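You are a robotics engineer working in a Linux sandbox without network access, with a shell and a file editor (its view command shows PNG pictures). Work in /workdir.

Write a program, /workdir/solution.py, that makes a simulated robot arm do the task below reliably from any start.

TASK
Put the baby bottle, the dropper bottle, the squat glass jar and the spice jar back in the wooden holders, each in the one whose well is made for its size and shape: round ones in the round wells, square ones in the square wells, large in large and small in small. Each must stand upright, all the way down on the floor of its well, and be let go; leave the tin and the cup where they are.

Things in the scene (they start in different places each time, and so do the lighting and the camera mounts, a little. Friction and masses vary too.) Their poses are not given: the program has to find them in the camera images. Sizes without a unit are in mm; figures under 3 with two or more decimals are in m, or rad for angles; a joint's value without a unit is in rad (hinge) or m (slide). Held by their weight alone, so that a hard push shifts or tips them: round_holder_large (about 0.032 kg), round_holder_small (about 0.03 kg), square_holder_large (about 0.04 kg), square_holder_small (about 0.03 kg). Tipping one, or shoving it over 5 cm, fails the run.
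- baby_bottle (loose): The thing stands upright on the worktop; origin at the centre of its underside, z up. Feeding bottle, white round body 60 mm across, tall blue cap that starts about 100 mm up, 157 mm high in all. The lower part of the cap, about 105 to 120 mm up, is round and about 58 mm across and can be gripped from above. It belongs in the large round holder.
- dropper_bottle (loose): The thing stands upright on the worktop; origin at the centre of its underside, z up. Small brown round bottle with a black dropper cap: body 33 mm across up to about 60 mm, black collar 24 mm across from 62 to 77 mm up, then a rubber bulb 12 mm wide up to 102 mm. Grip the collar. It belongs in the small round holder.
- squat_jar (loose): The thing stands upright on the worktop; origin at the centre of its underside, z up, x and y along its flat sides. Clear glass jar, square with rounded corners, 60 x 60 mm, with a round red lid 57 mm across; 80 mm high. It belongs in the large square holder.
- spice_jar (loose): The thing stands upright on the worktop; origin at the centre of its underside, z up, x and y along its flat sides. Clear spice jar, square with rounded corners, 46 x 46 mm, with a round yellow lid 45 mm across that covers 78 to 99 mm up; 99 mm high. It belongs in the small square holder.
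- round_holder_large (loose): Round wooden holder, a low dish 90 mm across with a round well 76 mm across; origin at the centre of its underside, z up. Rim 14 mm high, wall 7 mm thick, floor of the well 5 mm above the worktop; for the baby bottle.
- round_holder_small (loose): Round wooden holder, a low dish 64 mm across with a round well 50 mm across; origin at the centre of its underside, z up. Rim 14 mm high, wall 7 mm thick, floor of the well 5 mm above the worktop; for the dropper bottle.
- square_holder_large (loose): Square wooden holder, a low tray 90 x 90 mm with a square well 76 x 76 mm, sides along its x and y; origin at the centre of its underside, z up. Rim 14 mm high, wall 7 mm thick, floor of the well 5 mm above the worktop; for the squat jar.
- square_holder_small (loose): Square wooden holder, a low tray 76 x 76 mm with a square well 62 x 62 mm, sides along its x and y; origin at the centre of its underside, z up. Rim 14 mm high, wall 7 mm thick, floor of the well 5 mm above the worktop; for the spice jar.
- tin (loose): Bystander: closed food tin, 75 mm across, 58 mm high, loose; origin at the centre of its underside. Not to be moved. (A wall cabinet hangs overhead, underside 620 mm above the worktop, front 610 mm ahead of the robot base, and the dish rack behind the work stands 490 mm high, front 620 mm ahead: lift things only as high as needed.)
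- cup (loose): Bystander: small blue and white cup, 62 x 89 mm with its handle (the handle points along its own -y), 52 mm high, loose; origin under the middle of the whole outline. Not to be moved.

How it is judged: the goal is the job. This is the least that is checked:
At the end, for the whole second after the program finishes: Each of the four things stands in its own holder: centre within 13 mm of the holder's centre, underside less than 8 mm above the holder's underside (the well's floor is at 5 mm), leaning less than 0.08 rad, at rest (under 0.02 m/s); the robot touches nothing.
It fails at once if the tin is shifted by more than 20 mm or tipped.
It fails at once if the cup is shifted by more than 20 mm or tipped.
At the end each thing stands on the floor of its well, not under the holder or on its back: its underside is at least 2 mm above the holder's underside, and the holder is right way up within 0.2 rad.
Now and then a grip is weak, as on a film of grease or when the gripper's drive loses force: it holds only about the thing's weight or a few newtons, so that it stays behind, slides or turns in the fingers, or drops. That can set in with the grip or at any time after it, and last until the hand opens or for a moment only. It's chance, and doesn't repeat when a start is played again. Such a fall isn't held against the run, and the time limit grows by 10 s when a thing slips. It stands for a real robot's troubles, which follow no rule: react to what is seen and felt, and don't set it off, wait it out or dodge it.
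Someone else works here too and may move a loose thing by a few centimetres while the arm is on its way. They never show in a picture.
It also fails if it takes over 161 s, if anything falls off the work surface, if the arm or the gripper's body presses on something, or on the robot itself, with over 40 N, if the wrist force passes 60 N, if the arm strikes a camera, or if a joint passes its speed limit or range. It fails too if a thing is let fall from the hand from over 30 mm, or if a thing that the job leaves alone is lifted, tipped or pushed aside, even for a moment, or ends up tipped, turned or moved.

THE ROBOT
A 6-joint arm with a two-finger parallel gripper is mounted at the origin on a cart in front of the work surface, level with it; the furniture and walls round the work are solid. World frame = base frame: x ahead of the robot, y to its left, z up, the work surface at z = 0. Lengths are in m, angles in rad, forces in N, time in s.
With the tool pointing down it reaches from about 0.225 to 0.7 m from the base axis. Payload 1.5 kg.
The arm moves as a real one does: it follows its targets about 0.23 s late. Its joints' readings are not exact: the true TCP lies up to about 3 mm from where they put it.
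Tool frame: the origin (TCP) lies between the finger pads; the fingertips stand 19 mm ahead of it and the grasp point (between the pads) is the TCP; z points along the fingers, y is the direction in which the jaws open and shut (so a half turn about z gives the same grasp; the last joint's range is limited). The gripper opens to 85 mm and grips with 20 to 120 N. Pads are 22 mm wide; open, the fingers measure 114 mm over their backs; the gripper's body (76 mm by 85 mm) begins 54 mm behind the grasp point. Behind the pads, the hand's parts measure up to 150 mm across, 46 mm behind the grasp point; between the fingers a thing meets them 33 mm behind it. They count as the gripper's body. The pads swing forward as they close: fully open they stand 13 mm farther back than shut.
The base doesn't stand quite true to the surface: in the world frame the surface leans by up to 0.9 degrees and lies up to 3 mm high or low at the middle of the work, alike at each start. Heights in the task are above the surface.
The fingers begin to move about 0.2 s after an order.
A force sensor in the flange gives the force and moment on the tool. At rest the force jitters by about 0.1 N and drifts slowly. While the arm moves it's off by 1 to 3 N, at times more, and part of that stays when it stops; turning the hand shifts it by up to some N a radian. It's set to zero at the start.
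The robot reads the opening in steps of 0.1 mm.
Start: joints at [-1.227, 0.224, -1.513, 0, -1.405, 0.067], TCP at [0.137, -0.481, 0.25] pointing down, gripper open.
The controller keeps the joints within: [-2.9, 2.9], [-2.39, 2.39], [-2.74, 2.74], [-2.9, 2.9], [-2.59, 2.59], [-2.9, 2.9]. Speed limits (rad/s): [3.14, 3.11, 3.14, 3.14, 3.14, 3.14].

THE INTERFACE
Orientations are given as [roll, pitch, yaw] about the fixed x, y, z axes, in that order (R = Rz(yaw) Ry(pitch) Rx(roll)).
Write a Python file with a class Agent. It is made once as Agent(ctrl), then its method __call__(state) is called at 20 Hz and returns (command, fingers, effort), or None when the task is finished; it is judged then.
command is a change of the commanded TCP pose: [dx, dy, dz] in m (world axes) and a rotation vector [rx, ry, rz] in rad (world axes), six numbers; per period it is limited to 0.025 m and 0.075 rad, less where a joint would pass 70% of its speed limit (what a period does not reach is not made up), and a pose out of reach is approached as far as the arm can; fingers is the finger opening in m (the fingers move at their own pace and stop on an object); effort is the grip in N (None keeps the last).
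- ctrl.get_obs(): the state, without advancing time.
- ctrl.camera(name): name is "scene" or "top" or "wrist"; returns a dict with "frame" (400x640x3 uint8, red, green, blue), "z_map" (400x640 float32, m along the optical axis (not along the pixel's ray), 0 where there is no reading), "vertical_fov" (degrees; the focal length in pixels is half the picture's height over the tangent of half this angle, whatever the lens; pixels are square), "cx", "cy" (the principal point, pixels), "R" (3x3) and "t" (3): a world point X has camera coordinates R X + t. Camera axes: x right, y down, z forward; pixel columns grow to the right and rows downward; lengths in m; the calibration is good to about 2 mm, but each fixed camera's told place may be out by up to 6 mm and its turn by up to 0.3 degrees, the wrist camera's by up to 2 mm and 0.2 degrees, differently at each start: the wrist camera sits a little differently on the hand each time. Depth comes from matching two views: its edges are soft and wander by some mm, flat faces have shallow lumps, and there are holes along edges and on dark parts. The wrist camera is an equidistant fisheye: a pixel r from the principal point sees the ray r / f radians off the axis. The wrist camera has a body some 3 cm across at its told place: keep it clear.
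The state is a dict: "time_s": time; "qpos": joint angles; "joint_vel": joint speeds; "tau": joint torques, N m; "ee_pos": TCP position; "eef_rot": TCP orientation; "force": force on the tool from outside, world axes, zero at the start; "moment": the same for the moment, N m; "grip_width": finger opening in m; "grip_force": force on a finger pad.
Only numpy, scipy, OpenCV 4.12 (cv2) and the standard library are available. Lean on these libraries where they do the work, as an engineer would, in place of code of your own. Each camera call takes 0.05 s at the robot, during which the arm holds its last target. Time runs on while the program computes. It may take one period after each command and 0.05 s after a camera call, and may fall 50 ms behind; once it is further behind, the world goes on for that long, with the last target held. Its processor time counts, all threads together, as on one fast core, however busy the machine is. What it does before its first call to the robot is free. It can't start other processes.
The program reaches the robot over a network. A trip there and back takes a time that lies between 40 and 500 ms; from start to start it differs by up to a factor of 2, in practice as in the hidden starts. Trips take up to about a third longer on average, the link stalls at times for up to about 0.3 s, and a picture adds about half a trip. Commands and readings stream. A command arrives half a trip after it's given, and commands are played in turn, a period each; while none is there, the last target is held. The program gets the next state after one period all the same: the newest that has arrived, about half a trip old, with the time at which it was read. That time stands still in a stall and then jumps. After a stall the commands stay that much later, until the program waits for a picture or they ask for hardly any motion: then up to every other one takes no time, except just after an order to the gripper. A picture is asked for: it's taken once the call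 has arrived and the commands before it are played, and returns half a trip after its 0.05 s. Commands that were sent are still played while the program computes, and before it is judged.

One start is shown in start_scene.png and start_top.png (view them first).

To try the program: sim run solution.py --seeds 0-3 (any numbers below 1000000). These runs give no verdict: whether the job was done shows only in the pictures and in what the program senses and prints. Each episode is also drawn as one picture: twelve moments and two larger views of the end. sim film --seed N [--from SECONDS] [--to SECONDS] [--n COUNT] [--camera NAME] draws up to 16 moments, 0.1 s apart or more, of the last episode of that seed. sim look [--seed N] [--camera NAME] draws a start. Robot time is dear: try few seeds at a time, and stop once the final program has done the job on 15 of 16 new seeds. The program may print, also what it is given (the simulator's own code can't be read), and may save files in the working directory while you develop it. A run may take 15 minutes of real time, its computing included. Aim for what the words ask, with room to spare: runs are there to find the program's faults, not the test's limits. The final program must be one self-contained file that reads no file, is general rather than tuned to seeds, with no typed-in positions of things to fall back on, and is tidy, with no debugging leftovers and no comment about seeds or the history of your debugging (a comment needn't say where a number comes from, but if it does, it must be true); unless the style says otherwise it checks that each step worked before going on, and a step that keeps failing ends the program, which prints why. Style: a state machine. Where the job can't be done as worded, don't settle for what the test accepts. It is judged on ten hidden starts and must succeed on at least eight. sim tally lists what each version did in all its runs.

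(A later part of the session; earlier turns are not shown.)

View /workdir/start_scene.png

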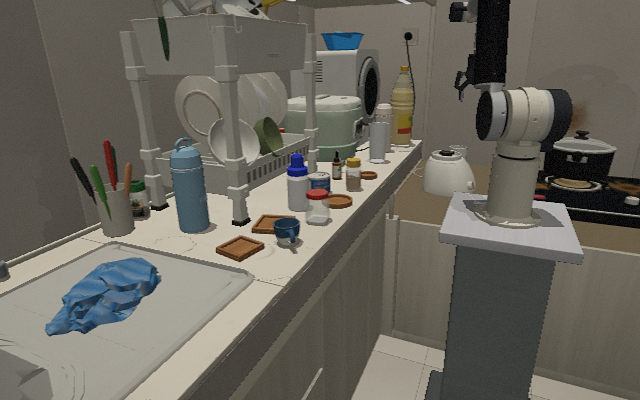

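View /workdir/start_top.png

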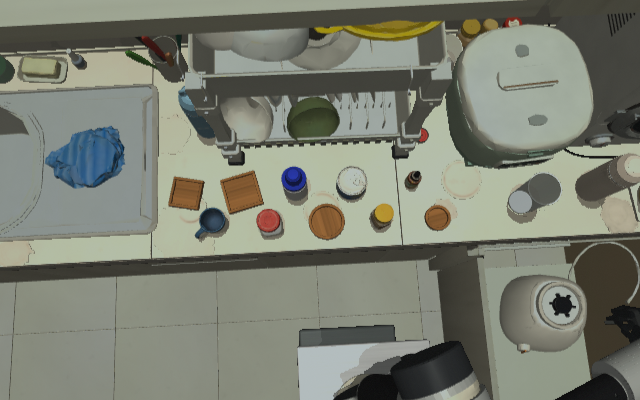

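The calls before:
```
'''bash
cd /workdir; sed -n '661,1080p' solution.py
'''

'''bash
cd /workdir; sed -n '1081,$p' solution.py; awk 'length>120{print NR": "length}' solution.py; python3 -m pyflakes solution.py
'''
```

```text
        return view.hand.inverse() @ frame

    def measure_holder(self, view, holder):
        zone = holder.xy[:, None] + np.array([-1, 1]) * (1.42 * holder.half + 0.06)
        fit = view.fit_holder(holder, view.wood_map(self.things, zone, 0.001), 0.001)
        if fit:
            holder.xy, holder.yaw, holder.ground = fit[0], fit[1], level(view.plane, fit[0])
        return bool(fit)

    def register_top_camera(self, view):
        """Shift all that the top camera showed so that it agrees with a wrist picture."""
        shifts = []
        for thing in self.things:
            holder, seen = thing.holder, thing.frame.pos[:2]
            if view.shows(thing, thing.frame) and self.measure_thing(view, thing):
                shifts.append(thing.frame.pos[:2] - seen)
            seen = holder.xy
            if view.shows(thing, self.seat(thing)) and self.measure_holder(view, holder):
                shifts.append(holder.xy - seen)
        shifts = [shift for shift in shifts if np.linalg.norm(shift) < 0.016]
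        if not shifts:
            return
        self.top_shift = np.r_[np.median(shifts, axis=0), 0]
        self.edge += self.top_shift[0]
        self.clutter = ndimage.shift(self.clutter, self.top_shift[:2] / CELL, order=0, mode="nearest")
        for thing in self.things:
            if not thing.measured:
                thing.frame.pos += self.top_shift
            if thing.holder.ground is None:
                thing.holder.xy = thing.holder.xy + self.top_shift[:2]

    def height_map(self, without=None, seated=()):
        """Heights of everything but one thing, with some things imagined in their holders."""
        heights = self.clutter.copy()
        for thing in self.things:
            holder = thing.holder
            window = self._window(holder.xy, 0.07)
            edge = holder.distance(self.x[window] - holder.xy[0], self.y[window] - holder.xy[1], holder.yaw)
            heights[window] = np.maximum(heights[window], np.select([edge < -WALL, edge < 0], [FLOOR, RIM]))
            if thing is not without:
                self._draw(heights, thing, self.seat(thing) if thing in seated else thing.frame)
        return heights + self.ground(np.dstack([self.x, self.y])).astype(np.float32)

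    def _window(self, xy, reach):
        (i0, i1), (j0, j1) = self.cells(xy[0] + np.array([-reach, reach]), xy[1] + np.array([-reach, reach]))
        return slice(i0, i1 + 1), slice(j0, j1 + 1)

    def _footprint(self, thing, frame):
        points = frame.apply(thing.skin)
        hull = cv2.convexHull(np.stack(self.cells(points[:, 0], points[:, 1])[::-1], axis=1))
        return cv2.fillConvexPoly(np.zeros(self.x.shape, np.uint8), hull, 1) > 0

    def _draw(self, heights, thing, frame):
        if frame.lean > 0.1:
            summit = thing.summit(frame) - self.ground(frame.pos)
            np.maximum(heights, np.float32(summit) * self._footprint(thing, frame), out=heights)
            return
        window = self._window(frame.pos, 0.05)
        radius = np.hypot(self.x[window] - frame.pos[0], self.y[window] - frame.pos[1])
        base = max(0.0, frame.pos[2] - self.ground(frame.pos))
        for z, half, corner in thing.profile:
            widest = (half - corner) * np.sqrt(2) + corner + 0.002
            heights[window] = np.maximum(heights[window], (base + z + 0.002) * (radius < widest))


# -------------------------------------------------------------------- planning

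class Planner:
    """Chooses hand poses and paths that keep clear of a height map."""
    MARGINS = (1, 2, 4, 7, 13)  # sideways margins in cells
    YAWS = np.arange(-3.4, 3.6, 0.08)

    def __init__(self, world, without=None, seated=()):
        self.world = world
        heights = world.height_map(without, seated)
        self.maps = {margin: cv2.dilate(heights, disc(margin)) for margin in self.MARGINS}

    def lowest(self, xy, rot, points, margin):
        """Least TCP height at which the points clear the map; xy is (n, m, 2), rot (n, 3, 3)."""
        offsets = (points @ rot.transpose(0, 2, 1)).astype(np.float32)[:, None]
        xy = xy.astype(np.float32)
        cells = self.world.cells(xy[..., :1] + offsets[..., 0], xy[..., 1:] + offsets[..., 1])
        return (self.maps[margin][cells] - offsets[..., 2]).max(axis=-1)

    def pose_costs(self, poses, points, tight=False):
        """Infinite where the hand would touch or cannot reach; low for roomy, usual poses."""
        cost = 0.6 * np.abs(poses[:, 3] + 2.7) + 4 * np.abs(poses[:, 4] - USUAL_TILT)
        cost[~(reachable(poses) & reachable(raised(poses, 0.09)))] = np.inf
        penalties = {1: np.inf, 2: 4.0, 4: 2.0} if tight else {2: np.inf, 4: 3.0, 7: 1.0, 13: 0.7}
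        for margin, penalty in penalties.items():
            live = np.isfinite(cost)
            if live.any():
                rot = hand_rotation(poses[live]).as_matrix()
                needed = self.lowest(poses[live, None, :2], rot, points, margin)[:, 0]
                cost[live] += np.where(poses[live, 2] < needed + 0.002, penalty, 0)
        return cost

    def placings(self, thing, hold, seats, yaws):
        """For each seat and yaw, the pose that stands a held thing there, and its cost."""
        axis = hold.rot[:, 2]
        poses = np.zeros((len(seats), len(yaws), 5))
        poses[..., 3], poses[..., 4] = yaws, np.arctan2(-axis[0], -axis[2])
        poses[..., :3] = np.asarray(seats)[:, None] - hand_rotation(poses[0]).apply(hold.pos)
        poses[..., 2] += thing.half * abs(axis[1])      # a sideways lean brings one edge down first
        poses = poses.reshape(-1, 5)
        return poses, self.pose_costs(poses, hand_points(opening_for(thing)))

    @staticmethod
    def misfit(thing, hold, poses, seat):
        """Angle by which a square jar, held so, is turned from its holder."""
        if not thing.square:
            return np.zeros(len(poses))
        side = hand_rotation(poses).apply(hold.rot[:, 0])
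        return wrap(np.arctan2(side[:, 1], side[:, 0]) - seat.yaw, QUARTER)

    def is_free(self, spots, radius, floor):
        """Whether all is lower than the floor within a radius of each spot."""
        angles = np.arange(16) * np.pi / 8
        ring = radius * np.c_[np.cos(angles), np.sin(angles)]
        xy = spots[:, None, :2] + np.vstack([ring, ring / 2, [0, 0]])
        return self.maps[2][self.world.cells(xy[..., 0], xy[..., 1])].max(axis=1) < self.world.ground(spots) + floor

    def holder_is_free(self, thing):
        return self.is_free(thing.holder.xy[None], 0.6 * thing.half, RIM + 0.005)[0]

    def first_joinable(self, start, poses, costs):
        """Index of the cheapest pose to which the hand can turn from the start, or None."""
        for index in np.argsort(costs)[:min(12, np.isfinite(costs).sum())]:
            way = np.linspace(start, poses[index], 12)
            if reachable(np.vstack([raised(way, 0.04), raised(way, 0.14)]), 0.1).all():
                return index
        return None

    def holder_placing(self, thing, hold, start):
        """The pose that stands the held thing in its holder, or None."""
        seat = self.world.seat(thing)
        poses, costs = self.placings(thing, hold, [seat.pos], self.YAWS)
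        misfit = self.misfit(thing, hold, poses, seat)
        costs += np.abs(poses[:, 3] - start[3]) + np.where(np.abs(misfit) < 0.2, 30 * np.abs(misfit), np.inf)
        best = self.first_joinable(start, poses, costs)
        if best is None or not self.holder_is_free(thing):
            return None
        yaw = poses[best, 3] - np.clip(misfit[best], -0.04, 0.04)
        return self.placings(thing, hold, [seat.pos], [yaw])[0][0]

    def worktop_placing(self, thing, hold, start):
        """The pose that stands the held thing on a free spot of the worktop, or None."""
        here = (hand_frame(start) @ hold).pos[:2]
        grid = np.mgrid[self.world.edge + 0.065:0.56:0.015, -0.30:0.47:0.015].reshape(2, -1).T
        radius = thing.half * (1.25 if thing.square else 1.1)
        spots = grid[self.is_free(grid, radius, FLOOR / 2)]
        spots = spots[np.argsort(np.linalg.norm(spots - here, axis=1))]
        spots = np.vstack([spots[:4], thin(spots[4:], 16)])
        if here[0] > self.world.edge + 0.05 and self.is_free(here[None], radius, FLOOR / 2)[0]:
            spots = np.vstack([here, spots])
        if not len(spots):
            return None
        yaws = np.r_[start[3], self.YAWS[::3]]
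        poses, costs = self.placings(thing, hold, np.c_[spots, self.world.ground(spots)], yaws)
        costs += np.abs(poses[:, 3] - start[3]) + 15 * np.repeat(np.linalg.norm(spots - here, axis=1), len(yaws))
        best = self.first_joinable(start, poses, costs)
        return None if best is None else poses[best]

    def transfer(self, thing):
        """The best (cost, grasp, placing) for a standing thing. Either pose is None if there is no room."""
        point = thing.frame.apply(UP * thing.grip_height)
        seat = self.world.seat(thing)
        best = (NO_ROOM, None, None)
        for tilt in (USUAL_TILT, 0.06, 0.36):
            grasps = np.array([[*point, yaw, tilt] for yaw in self.YAWS])
            costs = self.pose_costs(grasps, hand_points(opening_for(thing)))
            if costs.min() + NO_ROOM / 2 < best[0]:
                best = (costs.min() + NO_ROOM / 2, grasps[costs.argmin()], None)
            hold = hand_frame(grasps[0]).inverse() @ upright(point - UP * thing.grip_height, thing.frame.yaw)
            placings, placing_costs = self.placings(thing, hold, [seat.pos], self.YAWS)
            total = costs[:, None] + placing_costs + 0.7 * np.abs(self.YAWS[:, None] - self.YAWS)
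            if thing.square and thing.measured:
                turned = self.misfit(thing, hold, placings, seat) - (self.YAWS[:, None] - self.YAWS[0])
                misfit = np.abs(wrap(turned, QUARTER))
                total += np.where(misfit < 0.12, 30 * misfit, np.inf)
            i, j = np.unravel_index(total.argmin(), total.shape)
            if total[i, j] < best[0]:
                best = (total[i, j], grasps[i], placings[j])
        return best

    def righting_grasp(self, thing):
        """A grasp on a fallen thing from which the hand can turn it upright and stand it down, or None."""
        axis = thing.frame.rot[:, 2]
        heading = np.arctan2(axis[1], axis[0])
        grasps, costs = [], []
        for half_turns, lean, back, lift in product(range(-2, 3), np.arange(-0.3, 0.95, 0.15),
                                                    (0, 0.012, 0.024, 0.036), (0, 0.005, 0.009, 0.013)):
            along = thing.grip_height - 0.01 * (1 - abs(lean) / 0.8) - back     # the hand leans towards the top
            tilt = -lean if half_turns % 2 else lean
            grasps.append([*(thing.frame.apply(UP * along) + UP * lift), heading + half_turns * np.pi, tilt])
            costs.append(150 * back + 300 * lift - 6 * lean - 4 * abs(tilt - USUAL_TILT))
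        grasps = np.array(grasps)
        points = np.vstack([hand_points(opening_for(thing, fallen=True)), hand_points(thing.grip_width)])
        costs = costs + self.pose_costs(grasps, points, tight=True)
        tried = set()
        for grasp in grasps[np.argsort(costs)[:np.isfinite(costs).sum()]]:
            hold = hand_frame(grasp).inverse() @ thing.frame
            x, _, z = hold.apply(thing.skin).T
            if tuple(grasp[3:]) in tried or np.any((z < -0.046) & (np.abs(x) < 0.048)):
                continue
            tried.add(tuple(grasp[3:]))
            if any(placing(thing, hold, grasp) is not None for placing in (self.worktop_placing, self.holder_placing)):
                return grasp
        return None

    def route(self, start, goal, points, loaded):
        """A path between two poses that stays low and off the front edge. Returns (cost, poses)."""
        span = goal[:2] - start[:2]
        length = np.linalg.norm(span)
        count = int(max(length / 0.012, np.abs(goal[3:] - start[3:]).max() / 0.1)) + 3
        poses = np.linspace(start, goal, count)
        rot = hand_rotation(poses).as_matrix()
        across = np.array([-span[1], span[0]]) / length if length > 0.01 else np.array([1.0, 0.0])
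        offsets = np.arange(-11, 12) * 0.01
        xy = poses[:, None, :2] + offsets[:, None] * across
        base = poses[:, 2:3]
        rise = [np.maximum(self.lowest(xy, rot, points, margin) + CARRY_CLEARANCE - base, 0) for margin in (7, 13)]
        cost = 20 * rise[0] + 8 * np.minimum(rise[1], 0.07) + 0.5 * np.abs(offsets) + 50 * np.maximum(0.34 - np.linalg.norm(xy, axis=-1), 0)
        if loaded:
            cost += 200 * np.maximum(self.world.edge + 0.06 - xy[..., 0], 0)
        total, lanes = self._cheapest_lanes(cost)
        sideways = ndimage.gaussian_filter1d(offsets[lanes], 1.2, mode="constant")
        sideways[[0, -1]] = 0
        poses[:, :2] += sideways[:, None] * across
        roomy, tight = (self.lowest(poses[:, None, :2], rot, points, margin)[:, 0] for margin in (4, 1))
        needed = np.where(roomy + CARRY_CLEARANCE < CEILING, roomy, tight) + CARRY_CLEARANCE
        needed = ndimage.maximum_filter1d(np.maximum(needed, poses[:, 2]), 3)
        along = np.r_[0, np.cumsum(np.linalg.norm(np.diff(poses[:, :2], axis=0), axis=1) + 0.002)]
        ramped = (needed - 1.3 * np.abs(along[:, None] - along)).max(axis=1)
        poses[:, 2] = np.maximum(ndimage.gaussian_filter1d(ramped, 1.5, mode="nearest"), needed)
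        return total * (length + 0.03) / count / 0.05, poses

    @staticmethod
    def _cheapest_lanes(cost):
        """Dynamic programming over (station, lane), from the middle lane to the middle lane."""
        lanes = np.arange(cost.shape[1])
        middle = len(lanes) // 2
        change = np.abs(lanes[:, None] - lanes)
        change = np.where(change <= 2, 0.2 * change ** 2, np.inf)
        total, parents = np.where(lanes == middle, 0.0, np.inf), []
        for row in cost[1:]:
            options = total + change
            parents.append(options.argmin(axis=1))
            total = options.min(axis=1) + row
        chosen = [middle]
        for parent in reversed(parents):
            chosen.append(parent[chosen[-1]])
        return total[middle], chosen[::-1]


def loaded_points(thing, hold):
    return np.vstack([hand_points(thing.grip_width), hold.apply(thing.skin)])


def raised(pose, height):
    return pose + np.array([0, 0, height, 0, 0])


def best_order(world, pending):
    """The order that keeps the things lowest while carried and leaves the hand the most room."""
    @lru_cache(maxsize=None)
    def rest(done):
        options = []
        for thing in pending:
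            if thing not in done:
                planner = Planner(world, thing, done)
                cost, grasp, placing = planner.transfer(thing)
                if placing is not None:
                    points = loaded_points(thing, hand_frame(grasp).inverse() @ thing.frame)
                    cost += planner.route(raised(grasp, HOVER), raised(placing, HOVER), thin(points, 150), True)[0]
                later, order = rest(done | {thing})
                options.append((cost + later, [thing] + order))
        return min(options, key=lambda option: option[0], default=(0.0, []))

    return rest(frozenset())[1]


def timed(path, speed, ramp=0.4):
    """Poses along a path, one a period, within the speed limits and eased at both ends."""
    path = path.copy()
    joints = joint_angles(path)
    path[:, 3] += joints[:, 5] - np.clip(joints[:, 5], -LAST_JOINT_LIMIT, LAST_JOINT_LIMIT)
    steps = np.diff(path, axis=0)
    durations = np.max([np.linalg.norm(steps[:, :3], axis=1) / speed, np.linalg.norm(steps[:, 3:], axis=1) / 1.2,
                        np.abs(np.diff(joints, axis=0)).max(axis=1) / 1.6], axis=0)
    clock = np.r_[0, np.cumsum(durations + 1e-6)]
    ticks = int(np.ceil(clock[-1] / PERIOD))
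    window = np.ones(int(ramp / PERIOD))
    times = np.cumsum(np.convolve(np.full(ticks, clock[-1] / ticks), window / window.sum()))
    return np.stack([np.interp(times, clock, column) for column in path.T], axis=1)


# ----------------------------------------------------------- the state machine

class State(Enum):
    SURVEY = auto()
    CHOOSE = auto()
    INSPECT = auto()
    ALIGN = auto()
    DESCEND = auto()
    GRASP = auto()
    LIFT = auto()
    CARRY = auto()
    AIM = auto()
    LOWER = auto()
    RELEASE = auto()
    VERIFY = auto()
    RECOVER = auto()
    SEARCH = auto()
    FINISH = auto()
    DONE = auto()


class Agent:
    def __init__(self, ctrl):
        self.ctrl = ctrl
        self.world = World()
        self.obs = None
        self.pose = None            # the commanded hand pose
        self.fingers = MAX_OPENING  # the commanded opening
        self.mount = None           # the tool frame as seen from the wrist camera
        self.order = []
        self.thing = None           # the thing being worked on
        self.hold = None            # its frame in the tool frame, while it is gripped
        self.grip = None            # the opening and force with which it is gripped
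        self.insecure = False       # whether it has slipped in this grip
        self.to_holder = True       # whether it is bound for its holder or for the worktop
        self.goal = None            # the pose for the next grasp or placing
        self.checked = False        # whether the whole work has been seen from above since the last grasp
        self.machine = self._run()

    def __call__(self, state):
        self.obs = state
        return next(self.machine, None)

    def _run(self):
        self.pose = np.r_[self.obs["ee_pos"], self.obs["eef_rot"][2], self.obs["eef_rot"][1]]
        state = State.SURVEY
        try:
            while state is not State.DONE:
                try:
                    state = yield from getattr(self, "_" + state.name.lower())()
                except Setback as setback:
                    self._count_setback(state, setback)
                    state = State.RECOVER
        except Failure as failure:
            self._say(f"stopped in {state.name}: {failure}")

    def _say(self, text):
        print(f"[{self.obs['time_s']:5.1f} s] {text}")

    def _count_setback(self, state, setback):
        self._say(f"{self.thing.name}, {state.name}: {setback}")
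        self.thing.tries += 1
        if self.thing.tries > MAX_TRIES:
            raise Failure(f"the {self.thing.name} keeps failing: {setback}")

    # Motion

    def _step(self, pose):
        turn = (hand_rotation(pose) * hand_rotation(self.pose).inv()).as_rotvec()
        command = np.r_[pose[:3] - self.pose[:3], turn]
        self.pose = pose
        yield command, self.fingers, GRIP_FORCE

    def _wait(self, seconds):
        for _ in range(round(seconds / PERIOD)):
            yield from self._step(self.pose)

    def _wait_until(self, condition, seconds):
        for _ in range(round(seconds / PERIOD)):
            if condition():
                return True
            yield from self._step(self.pose)
        return condition()

    def _check_grip(self):
        if self.hold is not None:
            width, force = self.grip
            if abs(self.obs["grip_width"] - width) > 0.003 or self.obs["grip_force"] < 0.3 * force:
                raise Setback("the grip gave way")

    def _follow(self, path, speed, feel=True):
        """Move along a path; stop if the grip gives way, and back off from a bump."""
        poses, force = timed(path, speed), self.obs["force"]
        for index, pose in enumerate(poses):
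            self._check_grip()
            if feel and np.linalg.norm(self.obs["force"] - force) > BUMP_FORCE:
                for earlier in poses[max(0, index - 10):index][::-1]:
                    yield from self._step(earlier)
                raise Setback("the hand bumped into something")
            yield from self._step(pose)

    def _move(self, pose, speed=0.2, feel=True):
        if np.abs(pose - self.pose).max() > 2e-4:
            yield from self._follow(np.linspace(self.pose, pose, 8), speed, feel)

    def _rise_to(self, height):
        climb = self.world.ground(self.pose) + height - self.pose[2]
        yield from self._move(raised(self.pose, max(0.0, climb)), 0.15, feel=False)

    def _travel(self, goal):
        """Go to a pose by a planned path, rising first and sinking last as needed."""
        loaded = self.hold is not None
        points = loaded_points(self.thing, self.hold) if loaded else hand_points(MAX_OPENING)
        _, path = Planner(self.world, self.thing if loaded else None).route(self.pose, goal, points, loaded)
        if path[:, 2].max() > CEILING or not reachable(path, 0.2).all():
            raise Setback("there is no clear way there")
        if path[0, 2] - self.pose[2] > 0.01:
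            yield from self._move(path[0], feel=False)
        path[0] = self.pose
        if path[-1, 2] - goal[2] < 0.01:
            path[-1] = goal
        yield from self._follow(path, 0.2 if loaded else 0.35)
        yield from self._move(goal)
```

```text

    def _withdraw(self):
        """Take the arm out of the top camera's view of the work."""
        yield from self._travel(np.array([0.27, -0.30, 0.25, -3.2, 0.0]))
        yield from self._wait(0.35)

    # Sensing

    def _look(self):
        """Let the arm come to rest, then take a wrist picture."""
        yield from self._wait(0.35)
        shot = self.ctrl.camera("wrist")
        yield from self._wait(PERIOD)
        camera = camera_frame(shot)
        view = View(shot, camera, camera @ self.mount, self.obs["grip_width"], self.world.plane)
        self.world.note_table(view)
        if np.linalg.norm(view.hand.pos - self.pose[:3]) > 0.01:     # the controller cut a command short
            self.pose = np.r_[view.hand.pos, self.pose[3:]]
        return view

    def _look_from_top(self):
        shot = self.ctrl.camera("top")
        camera = camera_frame(shot)
        camera.pos += self.world.top_shift
        return View(shot, camera, None, 0.0, self.world.plane)

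    def _viewpoint(self, point):
        """A pose from which the wrist camera sees the top and the near side of a thing."""
        yaw = max(np.arctan2(point[1], point[0]) - 2.55, -2.85)
        x, y = point[:2] + 0.035 * np.array([np.cos(yaw), np.sin(yaw)])
        return np.array([min(x, 0.52), y, self.world.ground(point) + TRAVEL_HEIGHT, yaw, USUAL_TILT])

    def _measure_held(self, view):
        hold = self.world.measure_held(view, self.thing, self.hold)
        if hold is None:
            raise Setback("it is not seen in the hand")
        self.hold = hold

    def _held_height(self):
        return self.thing.underside(self.thing.frame) - self.world.ground(self.thing.frame.pos)

    def _check_seated(self, view):
        thing, world = self.thing, self.world
        off_centre = np.linalg.norm(thing.frame.pos[:2] - thing.holder.xy)
        thing.seated = off_centre < 0.04 and world.measure_holder(view, thing.holder) and world.is_seated(thing)
        if thing.seated:
            off_centre = np.linalg.norm(thing.frame.pos[:2] - thing.holder.xy)
            self._say(f"the {thing.name} stands in the {thing.holder.name}, {off_centre * 1000:.1f} mm off centre")
        return thing.seated

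    def _find_all(self):
        """Survey from above until every thing and holder has been found."""
        for _ in range(MAX_TRIES):
            self.world.survey(self._look_from_top())
            missing = [thing.name for thing in self.world.things if thing.frame is None]
            missing += [thing.holder.name for thing in self.world.things if thing.holder.xy is None]
            yield from self._wait(PERIOD)
            if not missing:
                return
        raise Failure("cannot find the " + ", the ".join(missing))

    # States

    def _survey(self):
        """Find everything while the arm is still out of the way, and settle the order of work."""
        self.mount = camera_frame(self.ctrl.camera("wrist")).inverse() @ hand_frame(self.pose)
        yield from self._find_all()
        self.order = best_order(self.world, self.world.things)
        return State.CHOOSE

    def _choose(self):
        yield from self._wait(PERIOD)
        pending = [thing for thing in self.order if not thing.seated]
        if not pending:
            return State.FINISH
        self.thing = pending[0]
        return State.INSPECT

    def _inspect(self):
        """Look at the thing and its neighbours from close by, and at the rest from above."""
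        thing, world = self.thing, self.world
        self.fingers = MAX_OPENING
        yield from self._travel(self._viewpoint(thing.middle(thing.frame)))
        view = yield from self._look()
        if not world.top_shift.any():
            world.register_top_camera(view)
        if not world.measure_thing(view, thing):
            raise Setback("it is not seen where it was")
        if self._check_seated(view):
            return State.CHOOSE
        near = [other for other in world.others(thing)
                if view.shows(other, other.frame) and world.measure_thing(view, other)]
        world.survey(self._look_from_top(), skip=near + [thing])
        return State.ALIGN

    def _align(self):
        """Choose a grasp and bring the open hand to just above the thing."""
        thing = self.thing
        planner, fallen = Planner(self.world, thing), thing.frame.lean > FALLEN
        self.goal = planner.righting_grasp(thing) if fallen else planner.transfer(thing)[1]
        if self.goal is None or not (fallen or planner.holder_is_free(thing)):
            self.order.append(self.order.pop(self.order.index(thing)))
            self._count_setback(State.ALIGN, "no room for the hand" if self.goal is None else "its holder is blocked")
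            return State.CHOOSE
        self.fingers = opening_for(thing, fallen)
        yield from self._travel(raised(self.goal, thing.summit(thing.frame) + 0.03 - self.goal[2]))
        return State.DESCEND

    def _descend(self):
        """Sink round the thing in stages, checking before each that it is still between the fingers."""
        thing, grip = self.thing, UP * self.thing.grip_height
        while True:
            expected = thing.frame
            if not self.world.measure_thing((yield from self._look()), thing, tracking=True):
                raise Setback("it is not seen under the hand")
            shift = thing.frame.apply(grip) - expected.apply(grip)
            if np.linalg.norm(shift) > 0.007 or thing.frame.rot[:, 2] @ expected.rot[:, 2] < 0.98:
                raise Setback("it has moved")
            self.goal[:3] += shift
            height = self.pose[2] - self.goal[2]
            if height < 0.005:
                return State.GRASP
            if np.linalg.norm(shift[:2]) > 0.002:
                yield from self._move(raised(self.goal, height))
            yield from self._move(raised(self.goal, height / 2 if height > 0.055 else 0), 0.1)

    def _grasp(self):
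        thing = self.thing
        if np.linalg.norm(self.goal - self.pose) > 0.002:
            yield from self._move(self.goal)
        self.fingers, self.checked = 0.0, False
        firm = yield from self._wait_until(lambda: self.obs["grip_force"] > 0.6 * GRIP_FORCE, 2.0)
        yield from self._wait(0.15)
        width, force = self.grip = self.obs["grip_width"], self.obs["grip_force"]
        if not firm or not thing.grip_width - 0.008 < width < 2 * thing.half + 0.005:
            raise Setback(f"the fingers closed to {width * 1000:.0f} mm with {force:.0f} N")
        self.hold, self.insecure = hand_frame(self.pose).inverse() @ thing.frame, False
        return State.LIFT

    def _lift(self):
        start = self._held_height()
        yield from self._move(raised(self.pose, HOVER), 0.08, feel=False)
        view = yield from self._look()
        self._check_grip()
        self._measure_held(view)
        if self._held_height() - start < HOVER - 0.006:
            raise Setback("it did not come up with the hand")
        return State.CARRY

    def _carry(self):
        """Take the thing to its holder, or to the worktop for a new grip if this one will not do."""
        planner = Planner(self.world, self.thing)
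        goal = planner.holder_placing(self.thing, self.hold, self.pose)
        self.to_holder = goal is not None
        askew = abs(self.hold.rot[1, 2]) > 0.13
        if (goal is None or goal[4] < BLIND_TILT or askew
                or (self.insecure and np.linalg.norm(goal[:2] - self.pose[:2]) > 0.08)):
            aside = planner.worktop_placing(self.thing, self.hold, self.pose)
            if aside is not None:
                goal, self.to_holder = aside, False
        if goal is None:
            raise Setback("there is no room to stand it down")
        self.goal = goal
        yield from self._travel(raised(self.goal, HOVER - FLOOR if self.to_holder else 0.015))
        return State.AIM

    def _aim(self):
        """Measure the thing against where it is to stand, and centre it just above."""
        thing, world = self.thing, self.world
        for attempt in range(MAX_TRIES):
            view = yield from self._look()
            self._check_grip()
            self._measure_held(view)
            if not self.to_holder:
                spot = np.r_[thing.frame.pos[:2], level(view.plane, thing.frame.pos)]
                self.goal = Planner(world, thing).placings(thing, self.hold, [spot], self.pose[3:4])[0][0]
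                return State.LOWER
            if self.pose[4] >= BLIND_TILT and not world.measure_holder(view, thing.holder):
                raise Setback("the holder is not seen")
            self.goal = Planner(world, thing).holder_placing(thing, self.hold, self.pose)
            if self.goal is None:
                raise Setback("there is no room for the hand at the holder")
            error = np.linalg.norm(self.goal[:2] - self.pose[:2])
            if error > 0.01 or np.abs(self.goal[3:] - self.pose[3:]).max() > 0.15:
                yield from self._travel(raised(self.goal, HOVER - FLOOR))
                continue
            yield from self._move(raised(self.goal, RIM - FLOOR + 0.005), 0.06)
            if attempt > 0 and error < 0.003:
                return State.LOWER
        raise Setback("it does not come to rest over the well")

    def _lower(self):
        """Sink in short steps until the surface under the thing is felt."""
        rest = self.obs["force"][2]

        def touching():
            return self.obs["force"][2] - rest > CONTACT_FORCE

        for height in (0.006, 0.0, -0.0015, -0.003, -0.0045, -0.006):
            yield from self._move(raised(self.goal, height), 0.03)
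            yield from self._wait_until(lambda: touching() or self.obs["ee_pos"][2] < self.pose[2] + 0.001, 1.2)
            if touching():
                yield from self._wait(0.2)
            if touching():
                break
        if height > 0.004 and self.to_holder:
            raise Setback("it met the rim")
        return State.RELEASE

    def _let_go(self):
        self.hold, self.fingers = None, max(opening_for(self.thing), min(MAX_OPENING, self.obs["grip_width"] + 0.02))
        if not (yield from self._wait_until(lambda: self.obs["grip_width"] > self.fingers - 0.008, 3.0)):
            raise Failure("the fingers do not open")

    def _release(self):
        thing = self.thing
        thing.frame = hand_frame(self.pose) @ self.hold
        yield from self._let_go()
        yield from self._rise_to(thing.height + 0.05)
        if not self.to_holder:
            self._count_setback(State.RELEASE, "it is stood on the worktop for a new grip")
        return State.VERIFY if self.to_holder and abs(self.pose[4]) < 0.5 else State.INSPECT

    def _verify(self):
        view = yield from self._look()
        if not self.world.measure_thing(view, self.thing):
            raise Setback("it is not seen after being let go")
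        if not self._check_seated(view):
            raise Setback("it does not stand in its well")
        return State.CHOOSE

    def _recover(self):
        """Find out whether the thing is still in the hand, and if not, where it is."""
        thing = self.thing
        if self.fingers == 0:
            view = yield from self._look()
            width = self.obs["grip_width"]
            yield from self._wait(0.15)
            if abs(self.obs["grip_width"] - width) > 0.001:
                return State.RECOVER
            if self.hold is not None and width < 0.004:
                thing.frame, thing.measured, self.hold = view.hand @ self.hold, False, None
            elif self.hold is not None:
                self.grip, self.insecure = (width, self.obs["grip_force"]), True
                self._measure_held(view)
                at_rest = thing.frame.lean < 0.2 or abs(thing.frame.lean - QUARTER) < 0.2
                if self._held_height() > FLOOR + 0.004 or not at_rest:
                    return State.CARRY
            if width >= 0.004:
                yield from self._let_go()
        yield from self._rise_to(TRAVEL_HEIGHT)
        self.fingers = MAX_OPENING
        yield from self._travel(self._viewpoint(thing.middle(thing.frame)))
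        found = self.world.measure_thing((yield from self._look()), thing, 0.25)
        return State.CHOOSE if found else State.SEARCH

    def _search(self):
        yield from self._withdraw()
        self.thing.frame = None
        yield from self._find_all()
        return State.CHOOSE

    def _finish(self):
        """Check from above that nothing has moved since it was put in its holder."""
        if not self.checked:
            self.checked = True
            yield from self._withdraw()
            yield from self._find_all()
            return State.CHOOSE
        self._say("all four stand in their holders")
        return State.DONE
627: 122
883: 140
```

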